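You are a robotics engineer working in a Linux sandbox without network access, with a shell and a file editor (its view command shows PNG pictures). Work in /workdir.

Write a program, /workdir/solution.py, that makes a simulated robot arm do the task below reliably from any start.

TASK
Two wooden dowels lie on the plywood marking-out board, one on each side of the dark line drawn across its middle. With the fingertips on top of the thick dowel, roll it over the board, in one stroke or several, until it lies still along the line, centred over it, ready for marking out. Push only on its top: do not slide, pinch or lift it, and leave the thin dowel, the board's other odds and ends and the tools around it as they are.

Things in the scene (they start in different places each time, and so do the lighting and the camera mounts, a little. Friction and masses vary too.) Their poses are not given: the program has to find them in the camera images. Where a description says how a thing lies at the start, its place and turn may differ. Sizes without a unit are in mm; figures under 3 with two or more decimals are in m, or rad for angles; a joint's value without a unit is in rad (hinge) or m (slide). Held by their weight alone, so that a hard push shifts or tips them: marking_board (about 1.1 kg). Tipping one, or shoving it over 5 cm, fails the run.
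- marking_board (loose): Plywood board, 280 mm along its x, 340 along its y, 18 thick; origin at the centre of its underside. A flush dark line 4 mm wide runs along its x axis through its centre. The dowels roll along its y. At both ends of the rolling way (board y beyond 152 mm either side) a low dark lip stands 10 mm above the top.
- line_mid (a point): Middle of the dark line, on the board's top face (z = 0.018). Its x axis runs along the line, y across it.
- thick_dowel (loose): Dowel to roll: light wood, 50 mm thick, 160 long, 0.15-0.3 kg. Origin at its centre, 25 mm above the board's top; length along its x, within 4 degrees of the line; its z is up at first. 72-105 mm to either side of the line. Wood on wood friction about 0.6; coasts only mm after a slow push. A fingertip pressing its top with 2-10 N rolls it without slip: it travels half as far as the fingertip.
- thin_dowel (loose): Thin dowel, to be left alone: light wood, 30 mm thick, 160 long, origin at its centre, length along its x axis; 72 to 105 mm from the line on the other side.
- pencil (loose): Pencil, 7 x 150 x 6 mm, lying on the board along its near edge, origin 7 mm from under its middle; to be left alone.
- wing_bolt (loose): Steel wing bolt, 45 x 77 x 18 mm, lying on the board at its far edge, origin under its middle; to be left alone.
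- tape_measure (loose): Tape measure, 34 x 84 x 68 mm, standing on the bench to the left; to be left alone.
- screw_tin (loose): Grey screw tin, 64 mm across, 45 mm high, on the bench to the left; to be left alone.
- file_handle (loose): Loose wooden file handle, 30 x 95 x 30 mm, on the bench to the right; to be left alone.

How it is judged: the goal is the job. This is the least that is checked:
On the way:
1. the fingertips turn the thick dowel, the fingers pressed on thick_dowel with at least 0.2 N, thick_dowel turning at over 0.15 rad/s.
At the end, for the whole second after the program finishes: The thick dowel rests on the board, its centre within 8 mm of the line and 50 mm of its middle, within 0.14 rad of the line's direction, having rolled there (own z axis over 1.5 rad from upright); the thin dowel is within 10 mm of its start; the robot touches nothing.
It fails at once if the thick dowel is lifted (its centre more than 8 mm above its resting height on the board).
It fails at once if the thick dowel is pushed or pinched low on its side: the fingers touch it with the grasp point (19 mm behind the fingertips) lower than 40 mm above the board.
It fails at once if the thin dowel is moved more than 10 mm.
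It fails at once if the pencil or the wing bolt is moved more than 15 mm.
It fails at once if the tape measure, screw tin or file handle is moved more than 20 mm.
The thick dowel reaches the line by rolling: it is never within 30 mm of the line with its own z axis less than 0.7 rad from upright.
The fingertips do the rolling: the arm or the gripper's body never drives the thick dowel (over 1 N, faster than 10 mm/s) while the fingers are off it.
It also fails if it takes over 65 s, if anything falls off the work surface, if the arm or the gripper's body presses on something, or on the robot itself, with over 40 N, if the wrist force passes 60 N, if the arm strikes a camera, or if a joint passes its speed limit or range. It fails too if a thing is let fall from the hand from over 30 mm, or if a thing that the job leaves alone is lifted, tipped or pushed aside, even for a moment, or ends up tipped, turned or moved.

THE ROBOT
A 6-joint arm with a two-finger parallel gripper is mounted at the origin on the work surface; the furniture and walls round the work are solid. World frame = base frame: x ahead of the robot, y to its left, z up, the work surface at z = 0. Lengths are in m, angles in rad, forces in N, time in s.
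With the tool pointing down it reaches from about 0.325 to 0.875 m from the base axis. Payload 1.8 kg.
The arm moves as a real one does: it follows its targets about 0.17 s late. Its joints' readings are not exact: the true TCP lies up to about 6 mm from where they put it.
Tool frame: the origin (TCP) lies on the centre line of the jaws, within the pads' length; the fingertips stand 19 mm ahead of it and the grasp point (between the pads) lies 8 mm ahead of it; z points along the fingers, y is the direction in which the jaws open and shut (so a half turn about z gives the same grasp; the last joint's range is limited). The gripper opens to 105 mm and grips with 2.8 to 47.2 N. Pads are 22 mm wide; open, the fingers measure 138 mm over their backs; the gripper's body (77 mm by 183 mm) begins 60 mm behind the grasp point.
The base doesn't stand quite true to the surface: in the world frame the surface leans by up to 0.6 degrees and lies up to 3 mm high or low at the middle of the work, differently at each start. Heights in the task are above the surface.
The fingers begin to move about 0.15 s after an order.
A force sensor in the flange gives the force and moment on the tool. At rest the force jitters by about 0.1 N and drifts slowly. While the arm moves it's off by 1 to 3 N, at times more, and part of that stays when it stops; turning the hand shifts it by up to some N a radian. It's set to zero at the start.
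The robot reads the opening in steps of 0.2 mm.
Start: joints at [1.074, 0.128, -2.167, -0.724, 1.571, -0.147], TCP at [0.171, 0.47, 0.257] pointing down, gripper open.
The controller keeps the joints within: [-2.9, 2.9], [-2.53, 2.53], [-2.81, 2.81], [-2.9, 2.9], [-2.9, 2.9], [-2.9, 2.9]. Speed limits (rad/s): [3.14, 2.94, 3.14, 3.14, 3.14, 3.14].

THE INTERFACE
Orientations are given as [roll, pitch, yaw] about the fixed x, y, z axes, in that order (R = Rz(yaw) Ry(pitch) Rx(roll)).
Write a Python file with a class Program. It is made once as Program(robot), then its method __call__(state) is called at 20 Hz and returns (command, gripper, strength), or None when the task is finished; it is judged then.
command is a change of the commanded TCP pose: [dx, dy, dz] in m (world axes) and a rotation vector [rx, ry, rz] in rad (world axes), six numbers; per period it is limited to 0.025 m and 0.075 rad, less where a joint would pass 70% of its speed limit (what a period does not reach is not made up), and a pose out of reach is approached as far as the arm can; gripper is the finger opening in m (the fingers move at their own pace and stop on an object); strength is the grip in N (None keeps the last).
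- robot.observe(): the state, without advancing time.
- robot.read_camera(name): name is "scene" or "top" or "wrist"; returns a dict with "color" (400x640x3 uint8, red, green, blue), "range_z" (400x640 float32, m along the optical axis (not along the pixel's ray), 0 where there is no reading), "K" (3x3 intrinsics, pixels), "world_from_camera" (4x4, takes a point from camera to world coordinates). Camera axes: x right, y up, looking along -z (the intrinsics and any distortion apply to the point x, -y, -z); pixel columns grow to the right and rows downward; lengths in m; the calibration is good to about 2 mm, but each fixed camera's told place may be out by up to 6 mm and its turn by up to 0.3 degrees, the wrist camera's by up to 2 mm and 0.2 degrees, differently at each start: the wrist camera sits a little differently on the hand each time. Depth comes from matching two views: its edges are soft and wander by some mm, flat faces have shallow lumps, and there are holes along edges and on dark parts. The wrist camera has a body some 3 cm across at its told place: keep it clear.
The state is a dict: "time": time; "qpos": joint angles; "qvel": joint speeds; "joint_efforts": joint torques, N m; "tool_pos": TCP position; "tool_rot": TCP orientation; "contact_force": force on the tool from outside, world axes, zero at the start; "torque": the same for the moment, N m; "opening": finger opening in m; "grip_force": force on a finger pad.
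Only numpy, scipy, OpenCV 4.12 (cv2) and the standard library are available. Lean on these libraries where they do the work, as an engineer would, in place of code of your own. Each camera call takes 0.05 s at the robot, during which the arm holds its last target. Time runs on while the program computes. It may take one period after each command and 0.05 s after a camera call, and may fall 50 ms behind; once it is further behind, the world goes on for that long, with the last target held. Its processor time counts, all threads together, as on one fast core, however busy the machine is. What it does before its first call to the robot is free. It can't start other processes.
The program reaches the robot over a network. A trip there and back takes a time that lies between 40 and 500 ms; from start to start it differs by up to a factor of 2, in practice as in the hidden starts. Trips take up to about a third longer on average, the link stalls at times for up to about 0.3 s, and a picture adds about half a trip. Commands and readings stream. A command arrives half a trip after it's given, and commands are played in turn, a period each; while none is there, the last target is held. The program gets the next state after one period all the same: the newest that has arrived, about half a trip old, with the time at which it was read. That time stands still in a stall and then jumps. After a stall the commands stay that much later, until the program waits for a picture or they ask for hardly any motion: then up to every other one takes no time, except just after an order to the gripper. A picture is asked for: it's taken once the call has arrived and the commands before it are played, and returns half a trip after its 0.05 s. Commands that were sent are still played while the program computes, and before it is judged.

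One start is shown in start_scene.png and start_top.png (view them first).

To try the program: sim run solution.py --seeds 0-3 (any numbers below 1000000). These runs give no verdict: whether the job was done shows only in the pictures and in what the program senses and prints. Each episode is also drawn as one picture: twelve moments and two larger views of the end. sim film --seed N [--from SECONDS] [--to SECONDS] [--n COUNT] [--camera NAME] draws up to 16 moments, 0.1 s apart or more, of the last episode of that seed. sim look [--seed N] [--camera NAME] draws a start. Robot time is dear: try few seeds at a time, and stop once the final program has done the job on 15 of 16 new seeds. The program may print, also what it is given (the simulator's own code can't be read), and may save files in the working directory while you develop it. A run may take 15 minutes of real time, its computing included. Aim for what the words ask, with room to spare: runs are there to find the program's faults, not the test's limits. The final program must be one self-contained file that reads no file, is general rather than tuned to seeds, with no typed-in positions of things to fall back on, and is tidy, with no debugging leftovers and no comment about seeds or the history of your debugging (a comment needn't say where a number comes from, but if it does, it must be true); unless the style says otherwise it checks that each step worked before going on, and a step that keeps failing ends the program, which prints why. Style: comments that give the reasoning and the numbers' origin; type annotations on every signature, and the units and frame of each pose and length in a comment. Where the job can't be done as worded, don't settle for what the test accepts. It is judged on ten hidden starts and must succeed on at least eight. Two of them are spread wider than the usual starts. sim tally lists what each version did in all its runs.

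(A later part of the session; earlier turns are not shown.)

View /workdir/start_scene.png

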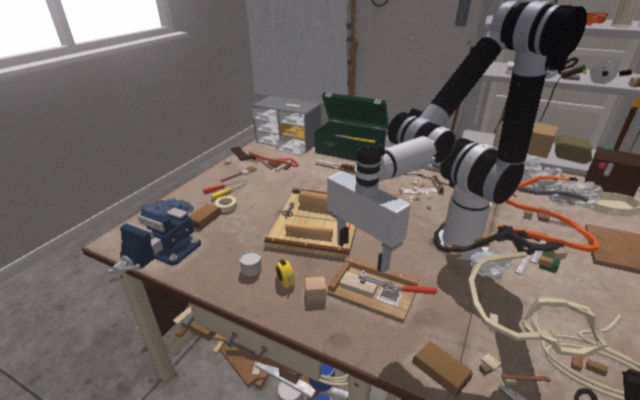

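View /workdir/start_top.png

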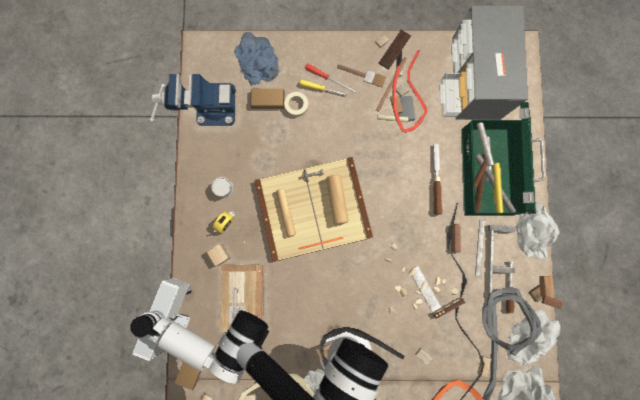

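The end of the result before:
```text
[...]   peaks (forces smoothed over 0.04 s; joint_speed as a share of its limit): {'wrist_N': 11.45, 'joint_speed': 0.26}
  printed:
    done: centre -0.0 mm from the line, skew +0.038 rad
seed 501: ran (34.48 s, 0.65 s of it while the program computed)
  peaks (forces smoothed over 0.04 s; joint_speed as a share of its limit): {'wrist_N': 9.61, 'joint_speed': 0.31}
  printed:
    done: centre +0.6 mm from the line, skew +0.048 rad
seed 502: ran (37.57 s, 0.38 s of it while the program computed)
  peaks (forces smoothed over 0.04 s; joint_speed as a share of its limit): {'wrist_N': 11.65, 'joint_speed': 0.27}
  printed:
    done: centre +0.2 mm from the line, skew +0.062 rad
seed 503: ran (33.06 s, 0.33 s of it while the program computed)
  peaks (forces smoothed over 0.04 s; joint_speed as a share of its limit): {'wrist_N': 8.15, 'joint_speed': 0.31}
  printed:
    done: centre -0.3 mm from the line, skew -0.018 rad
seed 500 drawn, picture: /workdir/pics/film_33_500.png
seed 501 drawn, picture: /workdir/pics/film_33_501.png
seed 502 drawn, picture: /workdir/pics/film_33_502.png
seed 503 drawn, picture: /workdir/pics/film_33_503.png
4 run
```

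```bash
cd /workdir; cat > dev/ends.py <<'E'
import sys,cv2,numpy as np,glob
ims=[]
for s in sys.argv[1:]:
    im=cv2.imread(sorted(glob.glob('pics/film_*_%s.png'%s))[0])[675:,:600].copy()
    ims.append(cv2.putText(im,s,(520,30),0,.9,(0,0,255),2))
k=2 if len(ims)<=4 else 3
cv2.imwrite('dev/v.png',np.vstack([np.hstack(ims[i:i+k]) for i in range(0,len(ims),k)]))
E
python3 dev/ends.py 500 501 502 503; sim film --seed 502 --from 3.5 --to 37.5 --n 12 --camera wrist
```

View /workdir/dev/v.png

```text
picture: /workdir/pics/part_0_502.png
```

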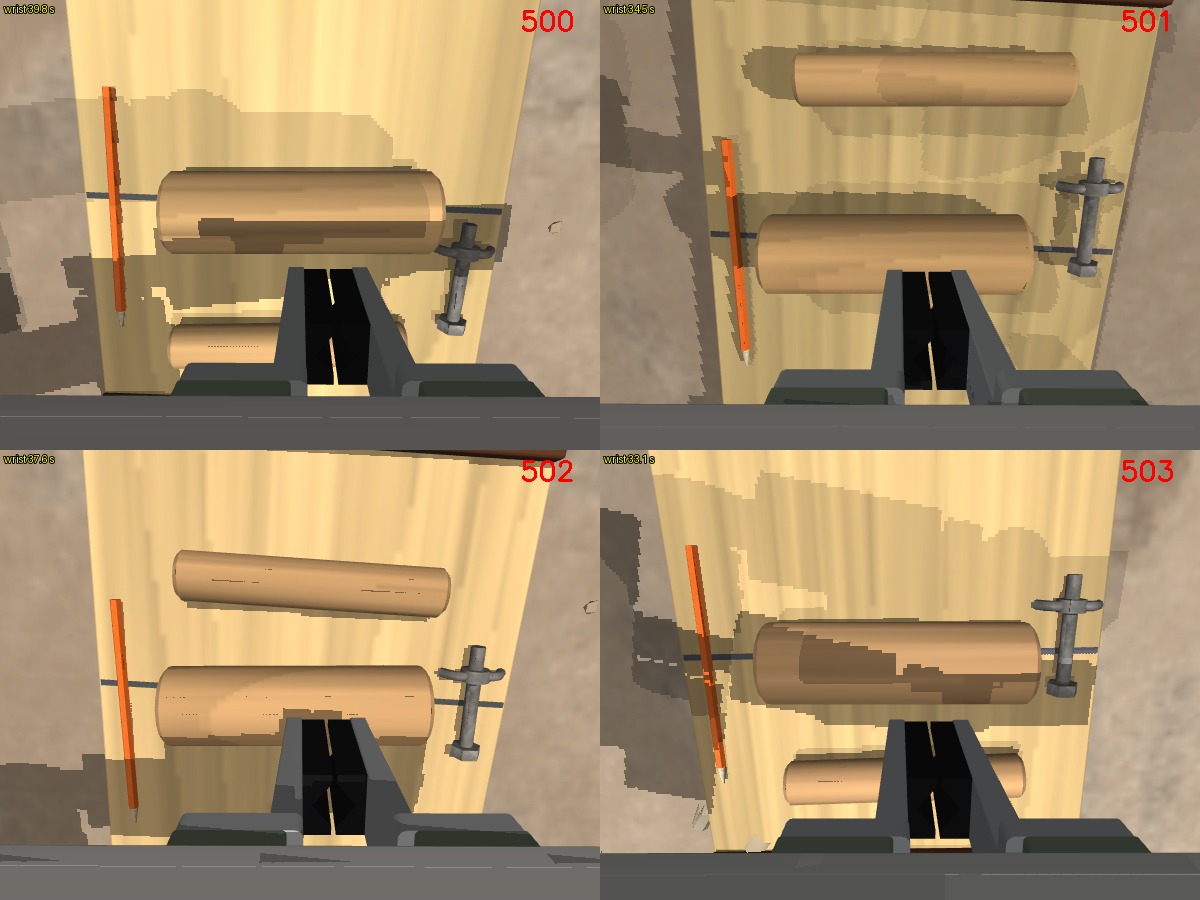

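```bash
cd /workdir; sim run solution.py --seeds 504-509 | grep -v drawn
```

View /workdir/pics/part_0_502.png

```text
seed 504: ran (41.93 s, 0.69 s of it while the program computed)
  peaks (forces smoothed over 0.04 s; joint_speed as a share of its limit): {'wrist_N': 7.26, 'joint_speed': 0.29}
  printed:
    done: centre -0.7 mm from the line, skew +0.060 rad
seed 505: ran (32.32 s, 0.24 s of it while the program computed)
  peaks (forces smoothed over 0.04 s; joint_speed as a share of its limit): {'wrist_N': 11.46, 'joint_speed': 0.32}
  printed:
    done: centre +0.3 mm from the line, skew -0.023 rad
seed 506: ran (40.64 s, 0.72 s of it while the program computed)
  peaks (forces smoothed over 0.04 s; joint_speed as a share of its limit): {'wrist_N': 7.03, 'joint_speed': 0.27}
  printed:
    done: centre +0.7 mm from the line, skew -0.040 rad
seed 507: ran (32.67 s, 0.46 s of it while the program computed)
  peaks (forces smoothed over 0.04 s; joint_speed as a share of its limit): {'wrist_N': 10.33, 'joint_speed': 0.27}
  printed:
    done: centre +0.4 mm from the line, skew -0.047 rad
seed 508: ran (40.18 s, 0.77 s of it while the program computed)
  peaks (forces smoothed over 0.04 s; joint_speed as a share of its limit): {'wrist_N': 13.38, 'joint_speed': 0.28}
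  printed:
    done: centre +0.5 mm from the line, skew -0.011 rad
seed 509: ran (31.86 s, 0.92 s of it while the program computed)
  peaks (forces smoothed over 0.04 s; joint_speed as a share of its limit): {'wrist_N': 10.67, 'joint_speed': 0.32}
  printed:
    done: centre +0.0 mm from the line, skew -0.043 rad
6 run
```

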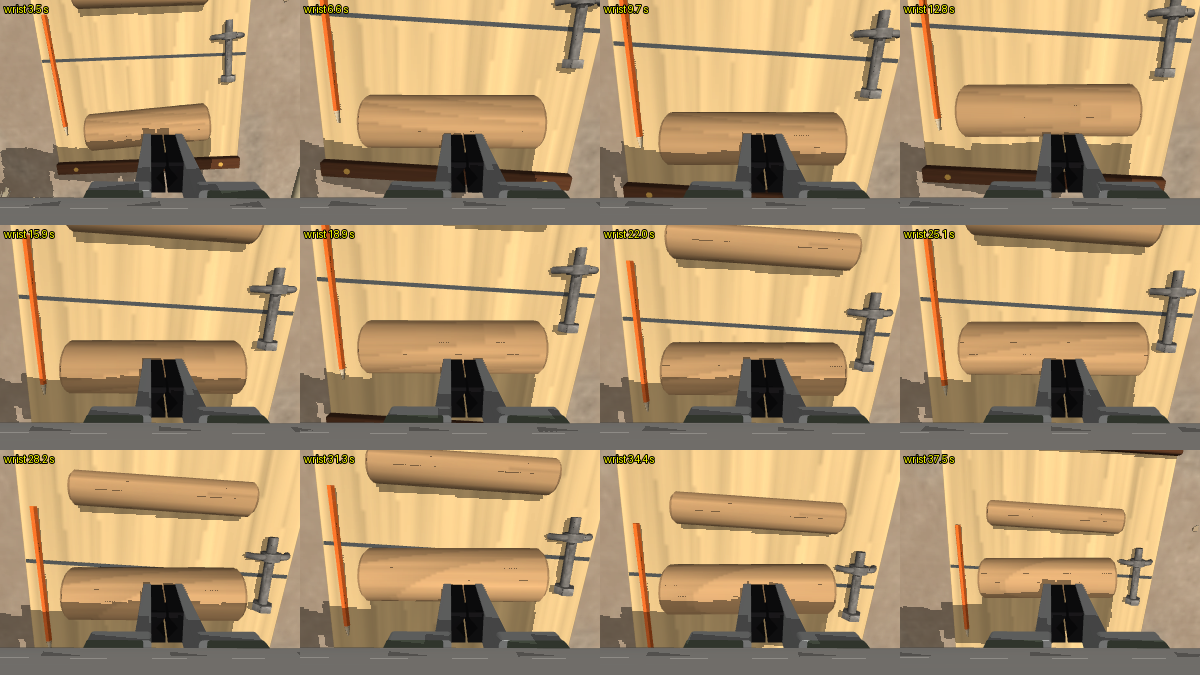

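```bash
cd /workdir; sim run solution.py --seeds 510-515 | grep -v drawn; python3 dev/ends.py 504 505 506 507 508 509 510 511 512 513 514 515; sim film --seed 510 --from 0 --to 30 --n 2 --camera top; python3 -c "
import cv2,glob;print([(f,cv2.imread(f).shape) for f in glob.glob('pics/part*')])"
```

View /workdir/dev/v.png

```text
seed 510: ran (38.51 s, 0.78 s of it while the program computed)
  peaks (forces smoothed over 0.04 s; joint_speed as a share of its limit): {'wrist_N': 10.82, 'joint_speed': 0.28}
  printed:
    done: centre +0.3 mm from the line, skew +0.054 rad
seed 511: ran (37.59 s, 0.65 s of it while the program computed)
  peaks (forces smoothed over 0.04 s; joint_speed as a share of its limit): {'wrist_N': 11.61, 'joint_speed': 0.32}
  printed:
    done: centre +0.2 mm from the line, skew -0.070 rad
seed 512: ran (35.79 s, 0.63 s of it while the program computed)
  peaks (forces smoothed over 0.04 s; joint_speed as a share of its limit): {'wrist_N': 10.96, 'joint_speed': 0.26}
  printed:
    done: centre -0.4 mm from the line, skew +0.001 rad
seed 513: ran (39.53 s, 0.73 s of it while the program computed)
  peaks (forces smoothed over 0.04 s; joint_speed as a share of its limit): {'wrist_N': 7.45, 'joint_speed': 0.27}
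  printed:
    done: centre +0.5 mm from the line, skew +0.003 rad
seed 514: ran (32.8 s, 0.52 s of it while the program computed)
  peaks (forces smoothed over 0.04 s; joint_speed as a share of its limit): {'wrist_N': 11.39, 'joint_speed': 0.25}
  printed:
    done: centre +0.4 mm from the line, skew -0.048 rad
seed 515: ran (40.88 s, 0.66 s of it while the program computed)
  peaks (forces smoothed over 0.04 s; joint_speed as a share of its limit): {'wrist_N': 12.26, 'joint_speed': 0.3}
  printed:
    done: centre -0.3 mm from the line, skew -0.023 rad
6 run
picture: /workdir/pics/part_1_510.png
[('pics/part_1_510.png', (450, 1200, 3)), ('pics/part_0_502.png', (675, 1200, 3))]
```

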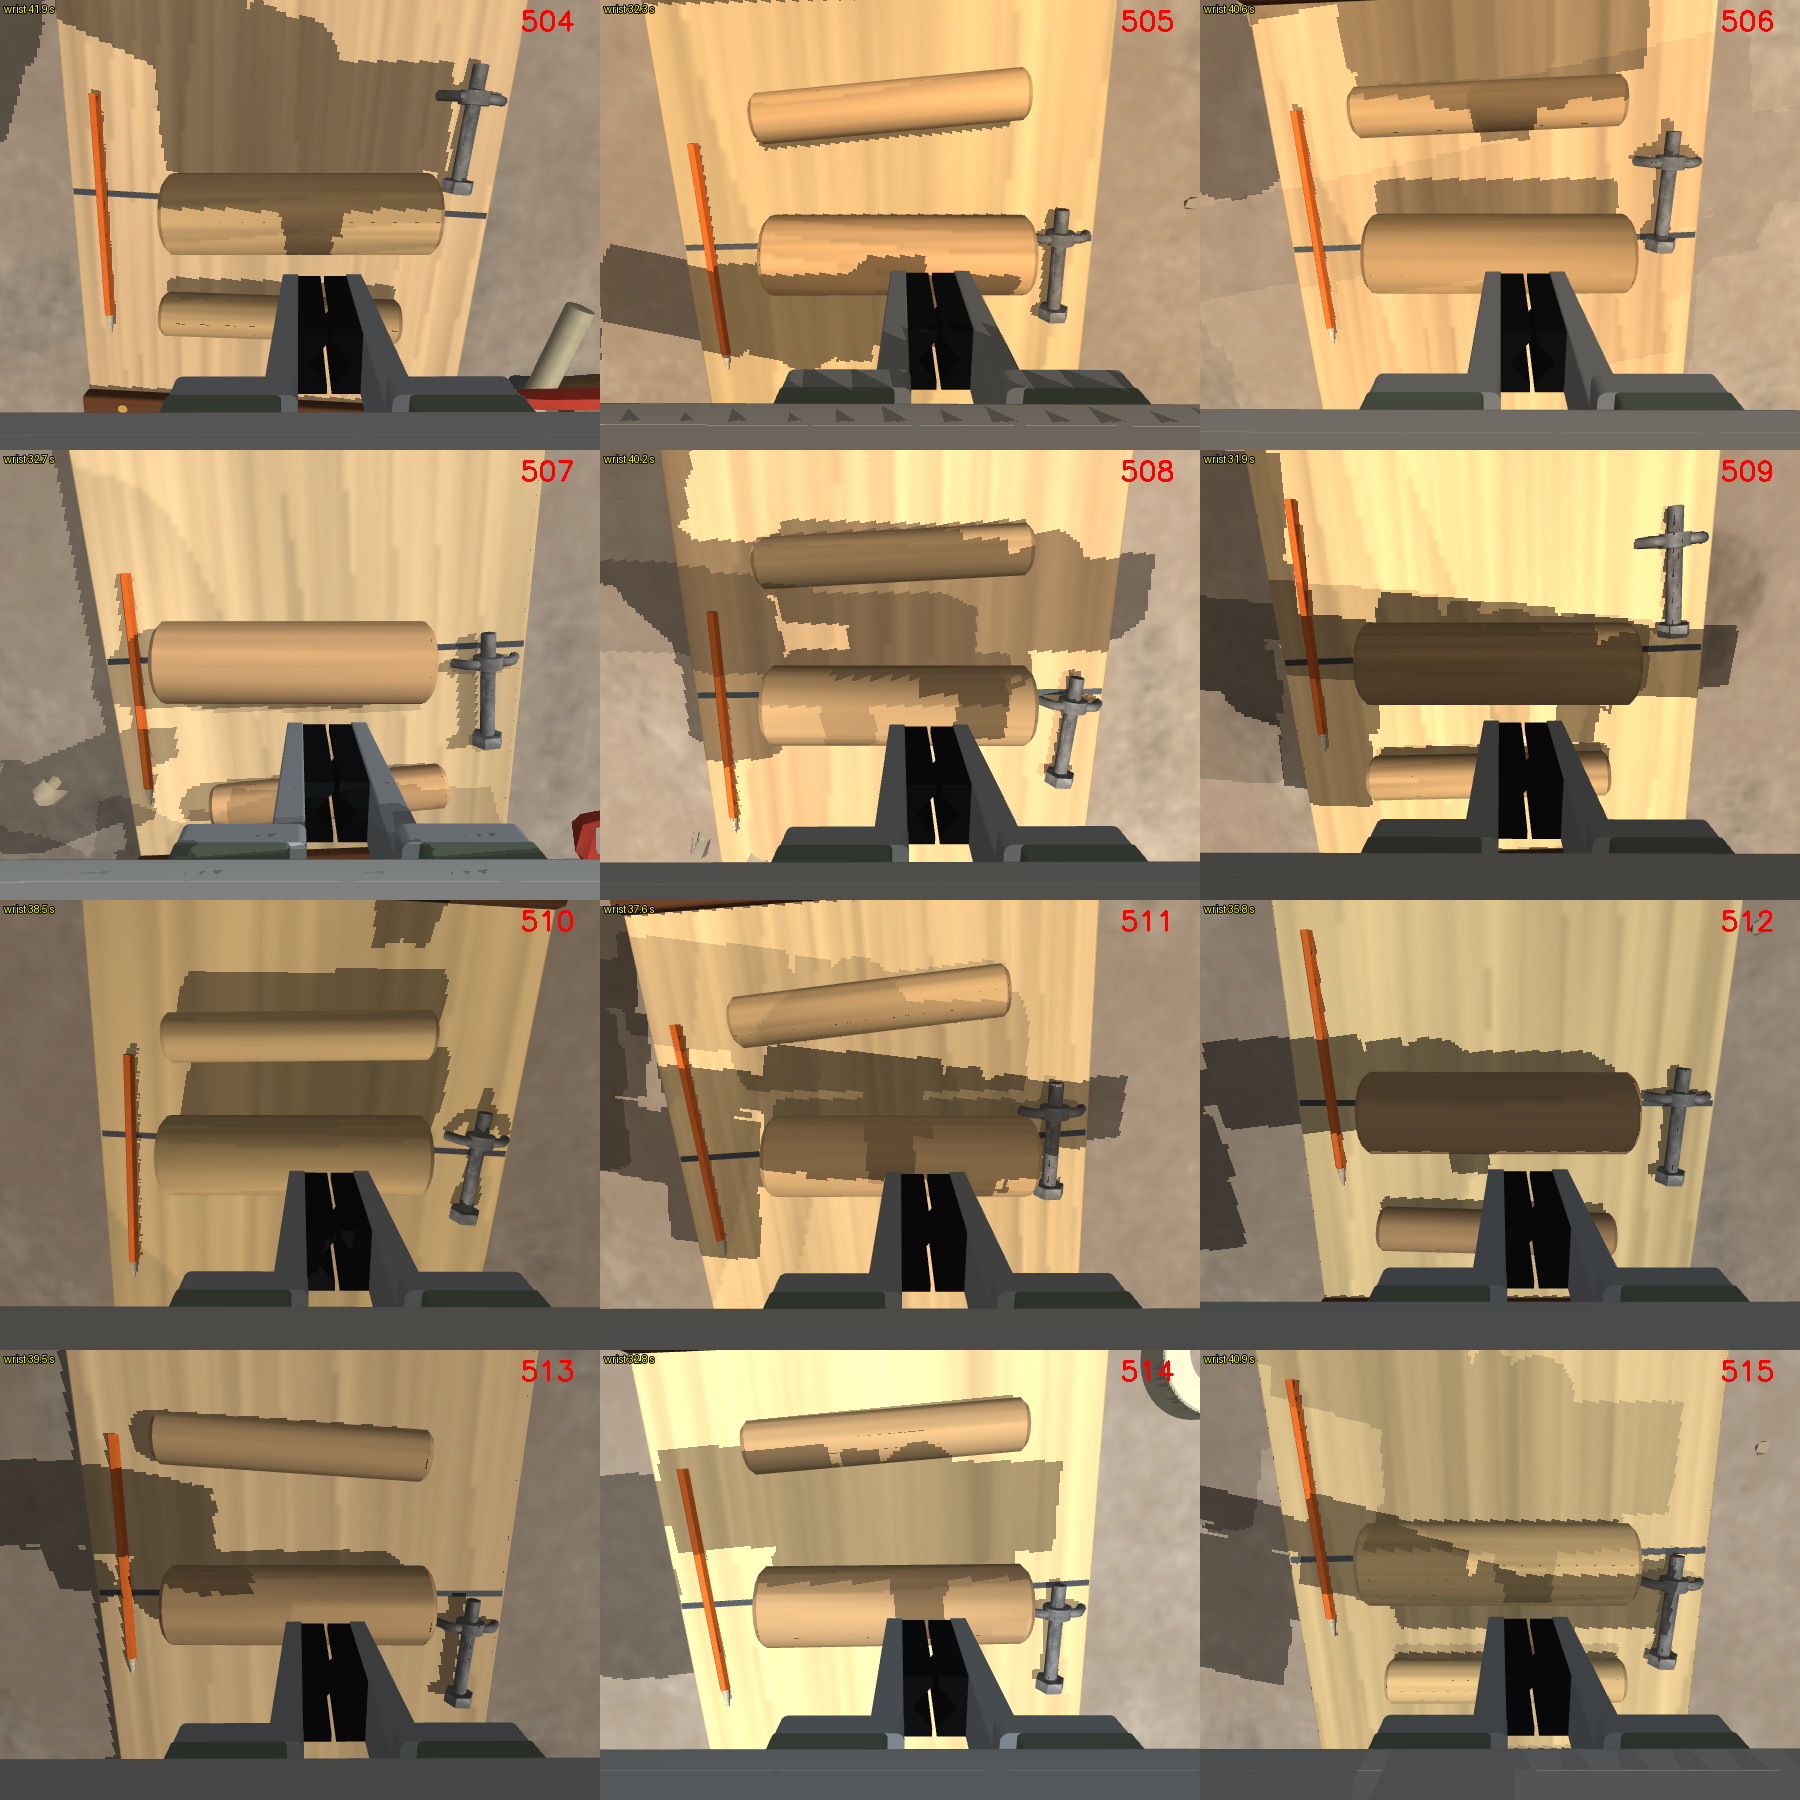

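```bash
cd /workdir; for p in "505 32.3" "511 37.5" "514 32.7"; do set -- $p; sim film --seed $1 --from 3.6 --to $2 --n 2 --camera wrist; done | awk '{print $2}' > dev/f.txt; python3 -c "
import cv2,numpy as np;cv2.imwrite('dev/v.png',np.vstack([cv2.imread(f.strip()) for f in open('dev/f.txt')]))"; sim tally | tail -20
```

View /workdir/dev/v.png

```text
version 1, dev/grab.py: 2 runs, on seeds 0-1; peak wrist force 0 N, highest fall 0 mm, largest shift of a thing to be left alone 0 mm
version 2, dev/e1.py: 1 runs, on seeds 0; peak wrist force 1 N, highest fall 0 mm, largest shift of a thing to be left alone 0 mm
version 3, dev/e2.py: 1 runs, on seeds 2; peak wrist force 17 N, highest fall 0 mm, largest shift of a thing to be left alone 0 mm
version 4, dev/e3.py: 1 runs, on seeds 0; peak wrist force 42 N, highest fall 0 mm, largest shift of a thing to be left alone 0 mm
version 5, dev/dbg.py: 2 runs, on seeds 3-4; peak wrist force 11 N, highest fall 0 mm, largest shift of a thing to be left alone 0 mm
version 6, dev/dbg.py: 4 runs, on seeds 11,14,19,31; peak wrist force 12 N, highest fall 0 mm, largest shift of a thing to be left alone 1 mm
version 7, dev/dbg.py: 16 runs, on seeds 30-45; peak wrist force 1 N, highest fall 0 mm, largest shift of a thing to be left alone 0 mm
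version 8, dev/dbg.py: 1 runs, on seeds 104; peak wrist force 8 N, highest fall 0 mm, largest shift of a thing to be left alone 0 mm
version 9, dev/dbg.py: 1 runs, on seeds 198; peak wrist force 9 N, highest fall 0 mm, largest shift of a thing to be left alone 0 mm
version 10, solution.py as it stands: 16 runs, on seeds 500-515; peak wrist force 13 N, highest fall 0 mm, largest shift of a thing to be left alone 0 mm
```

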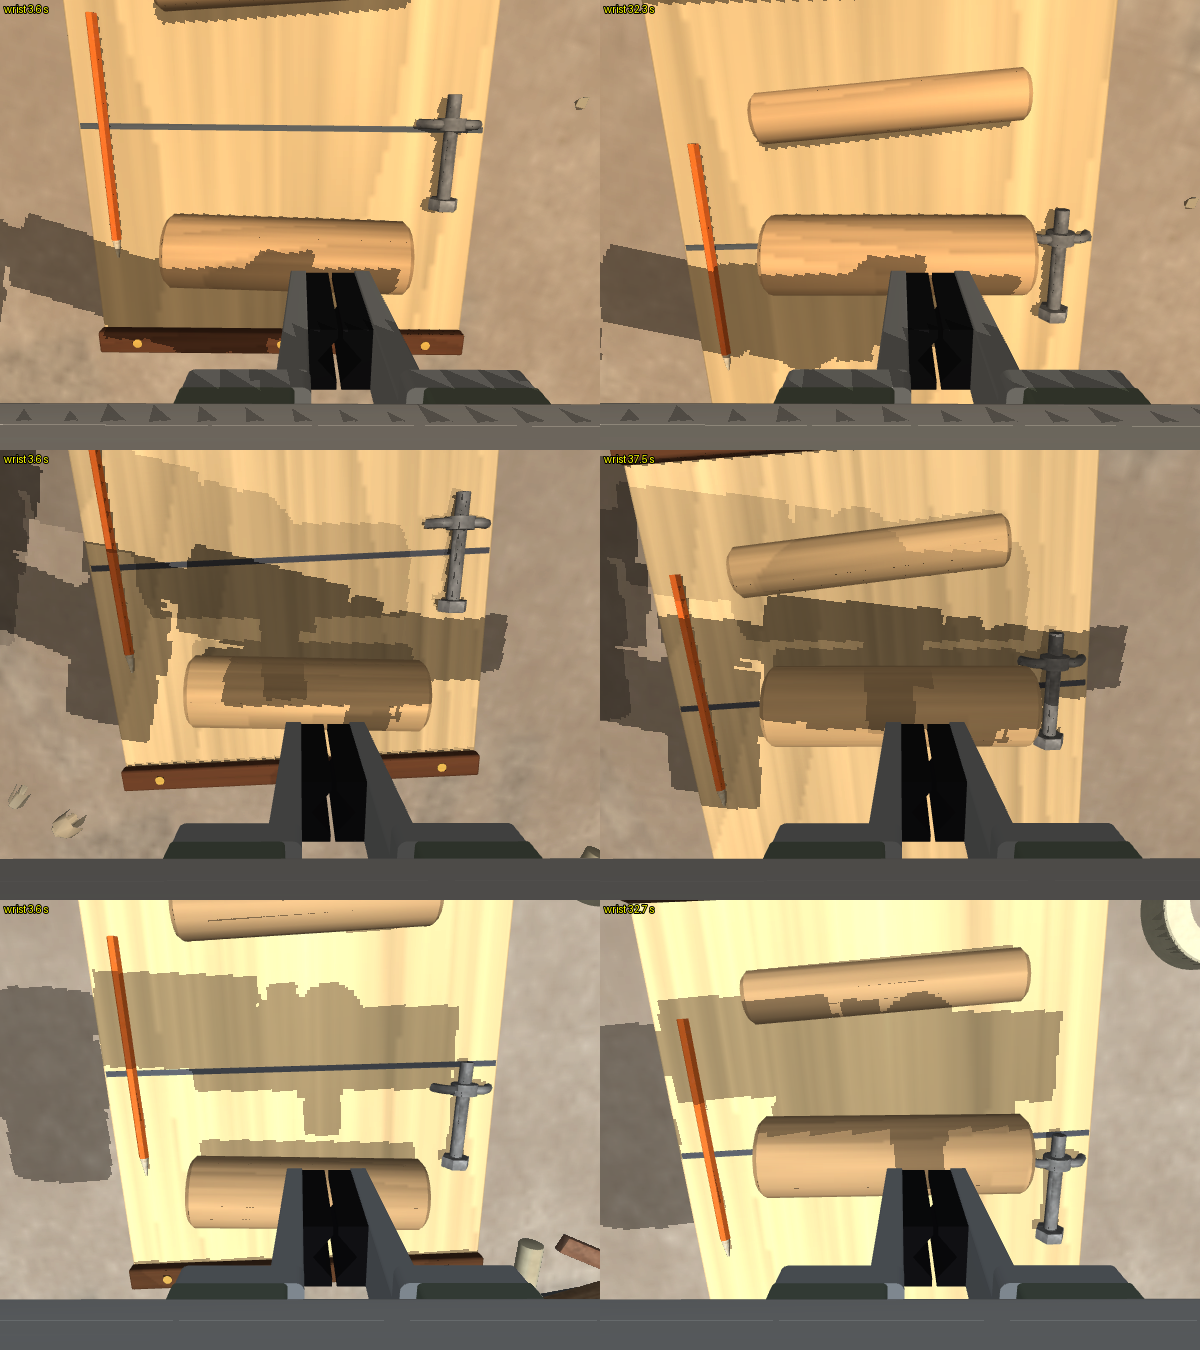

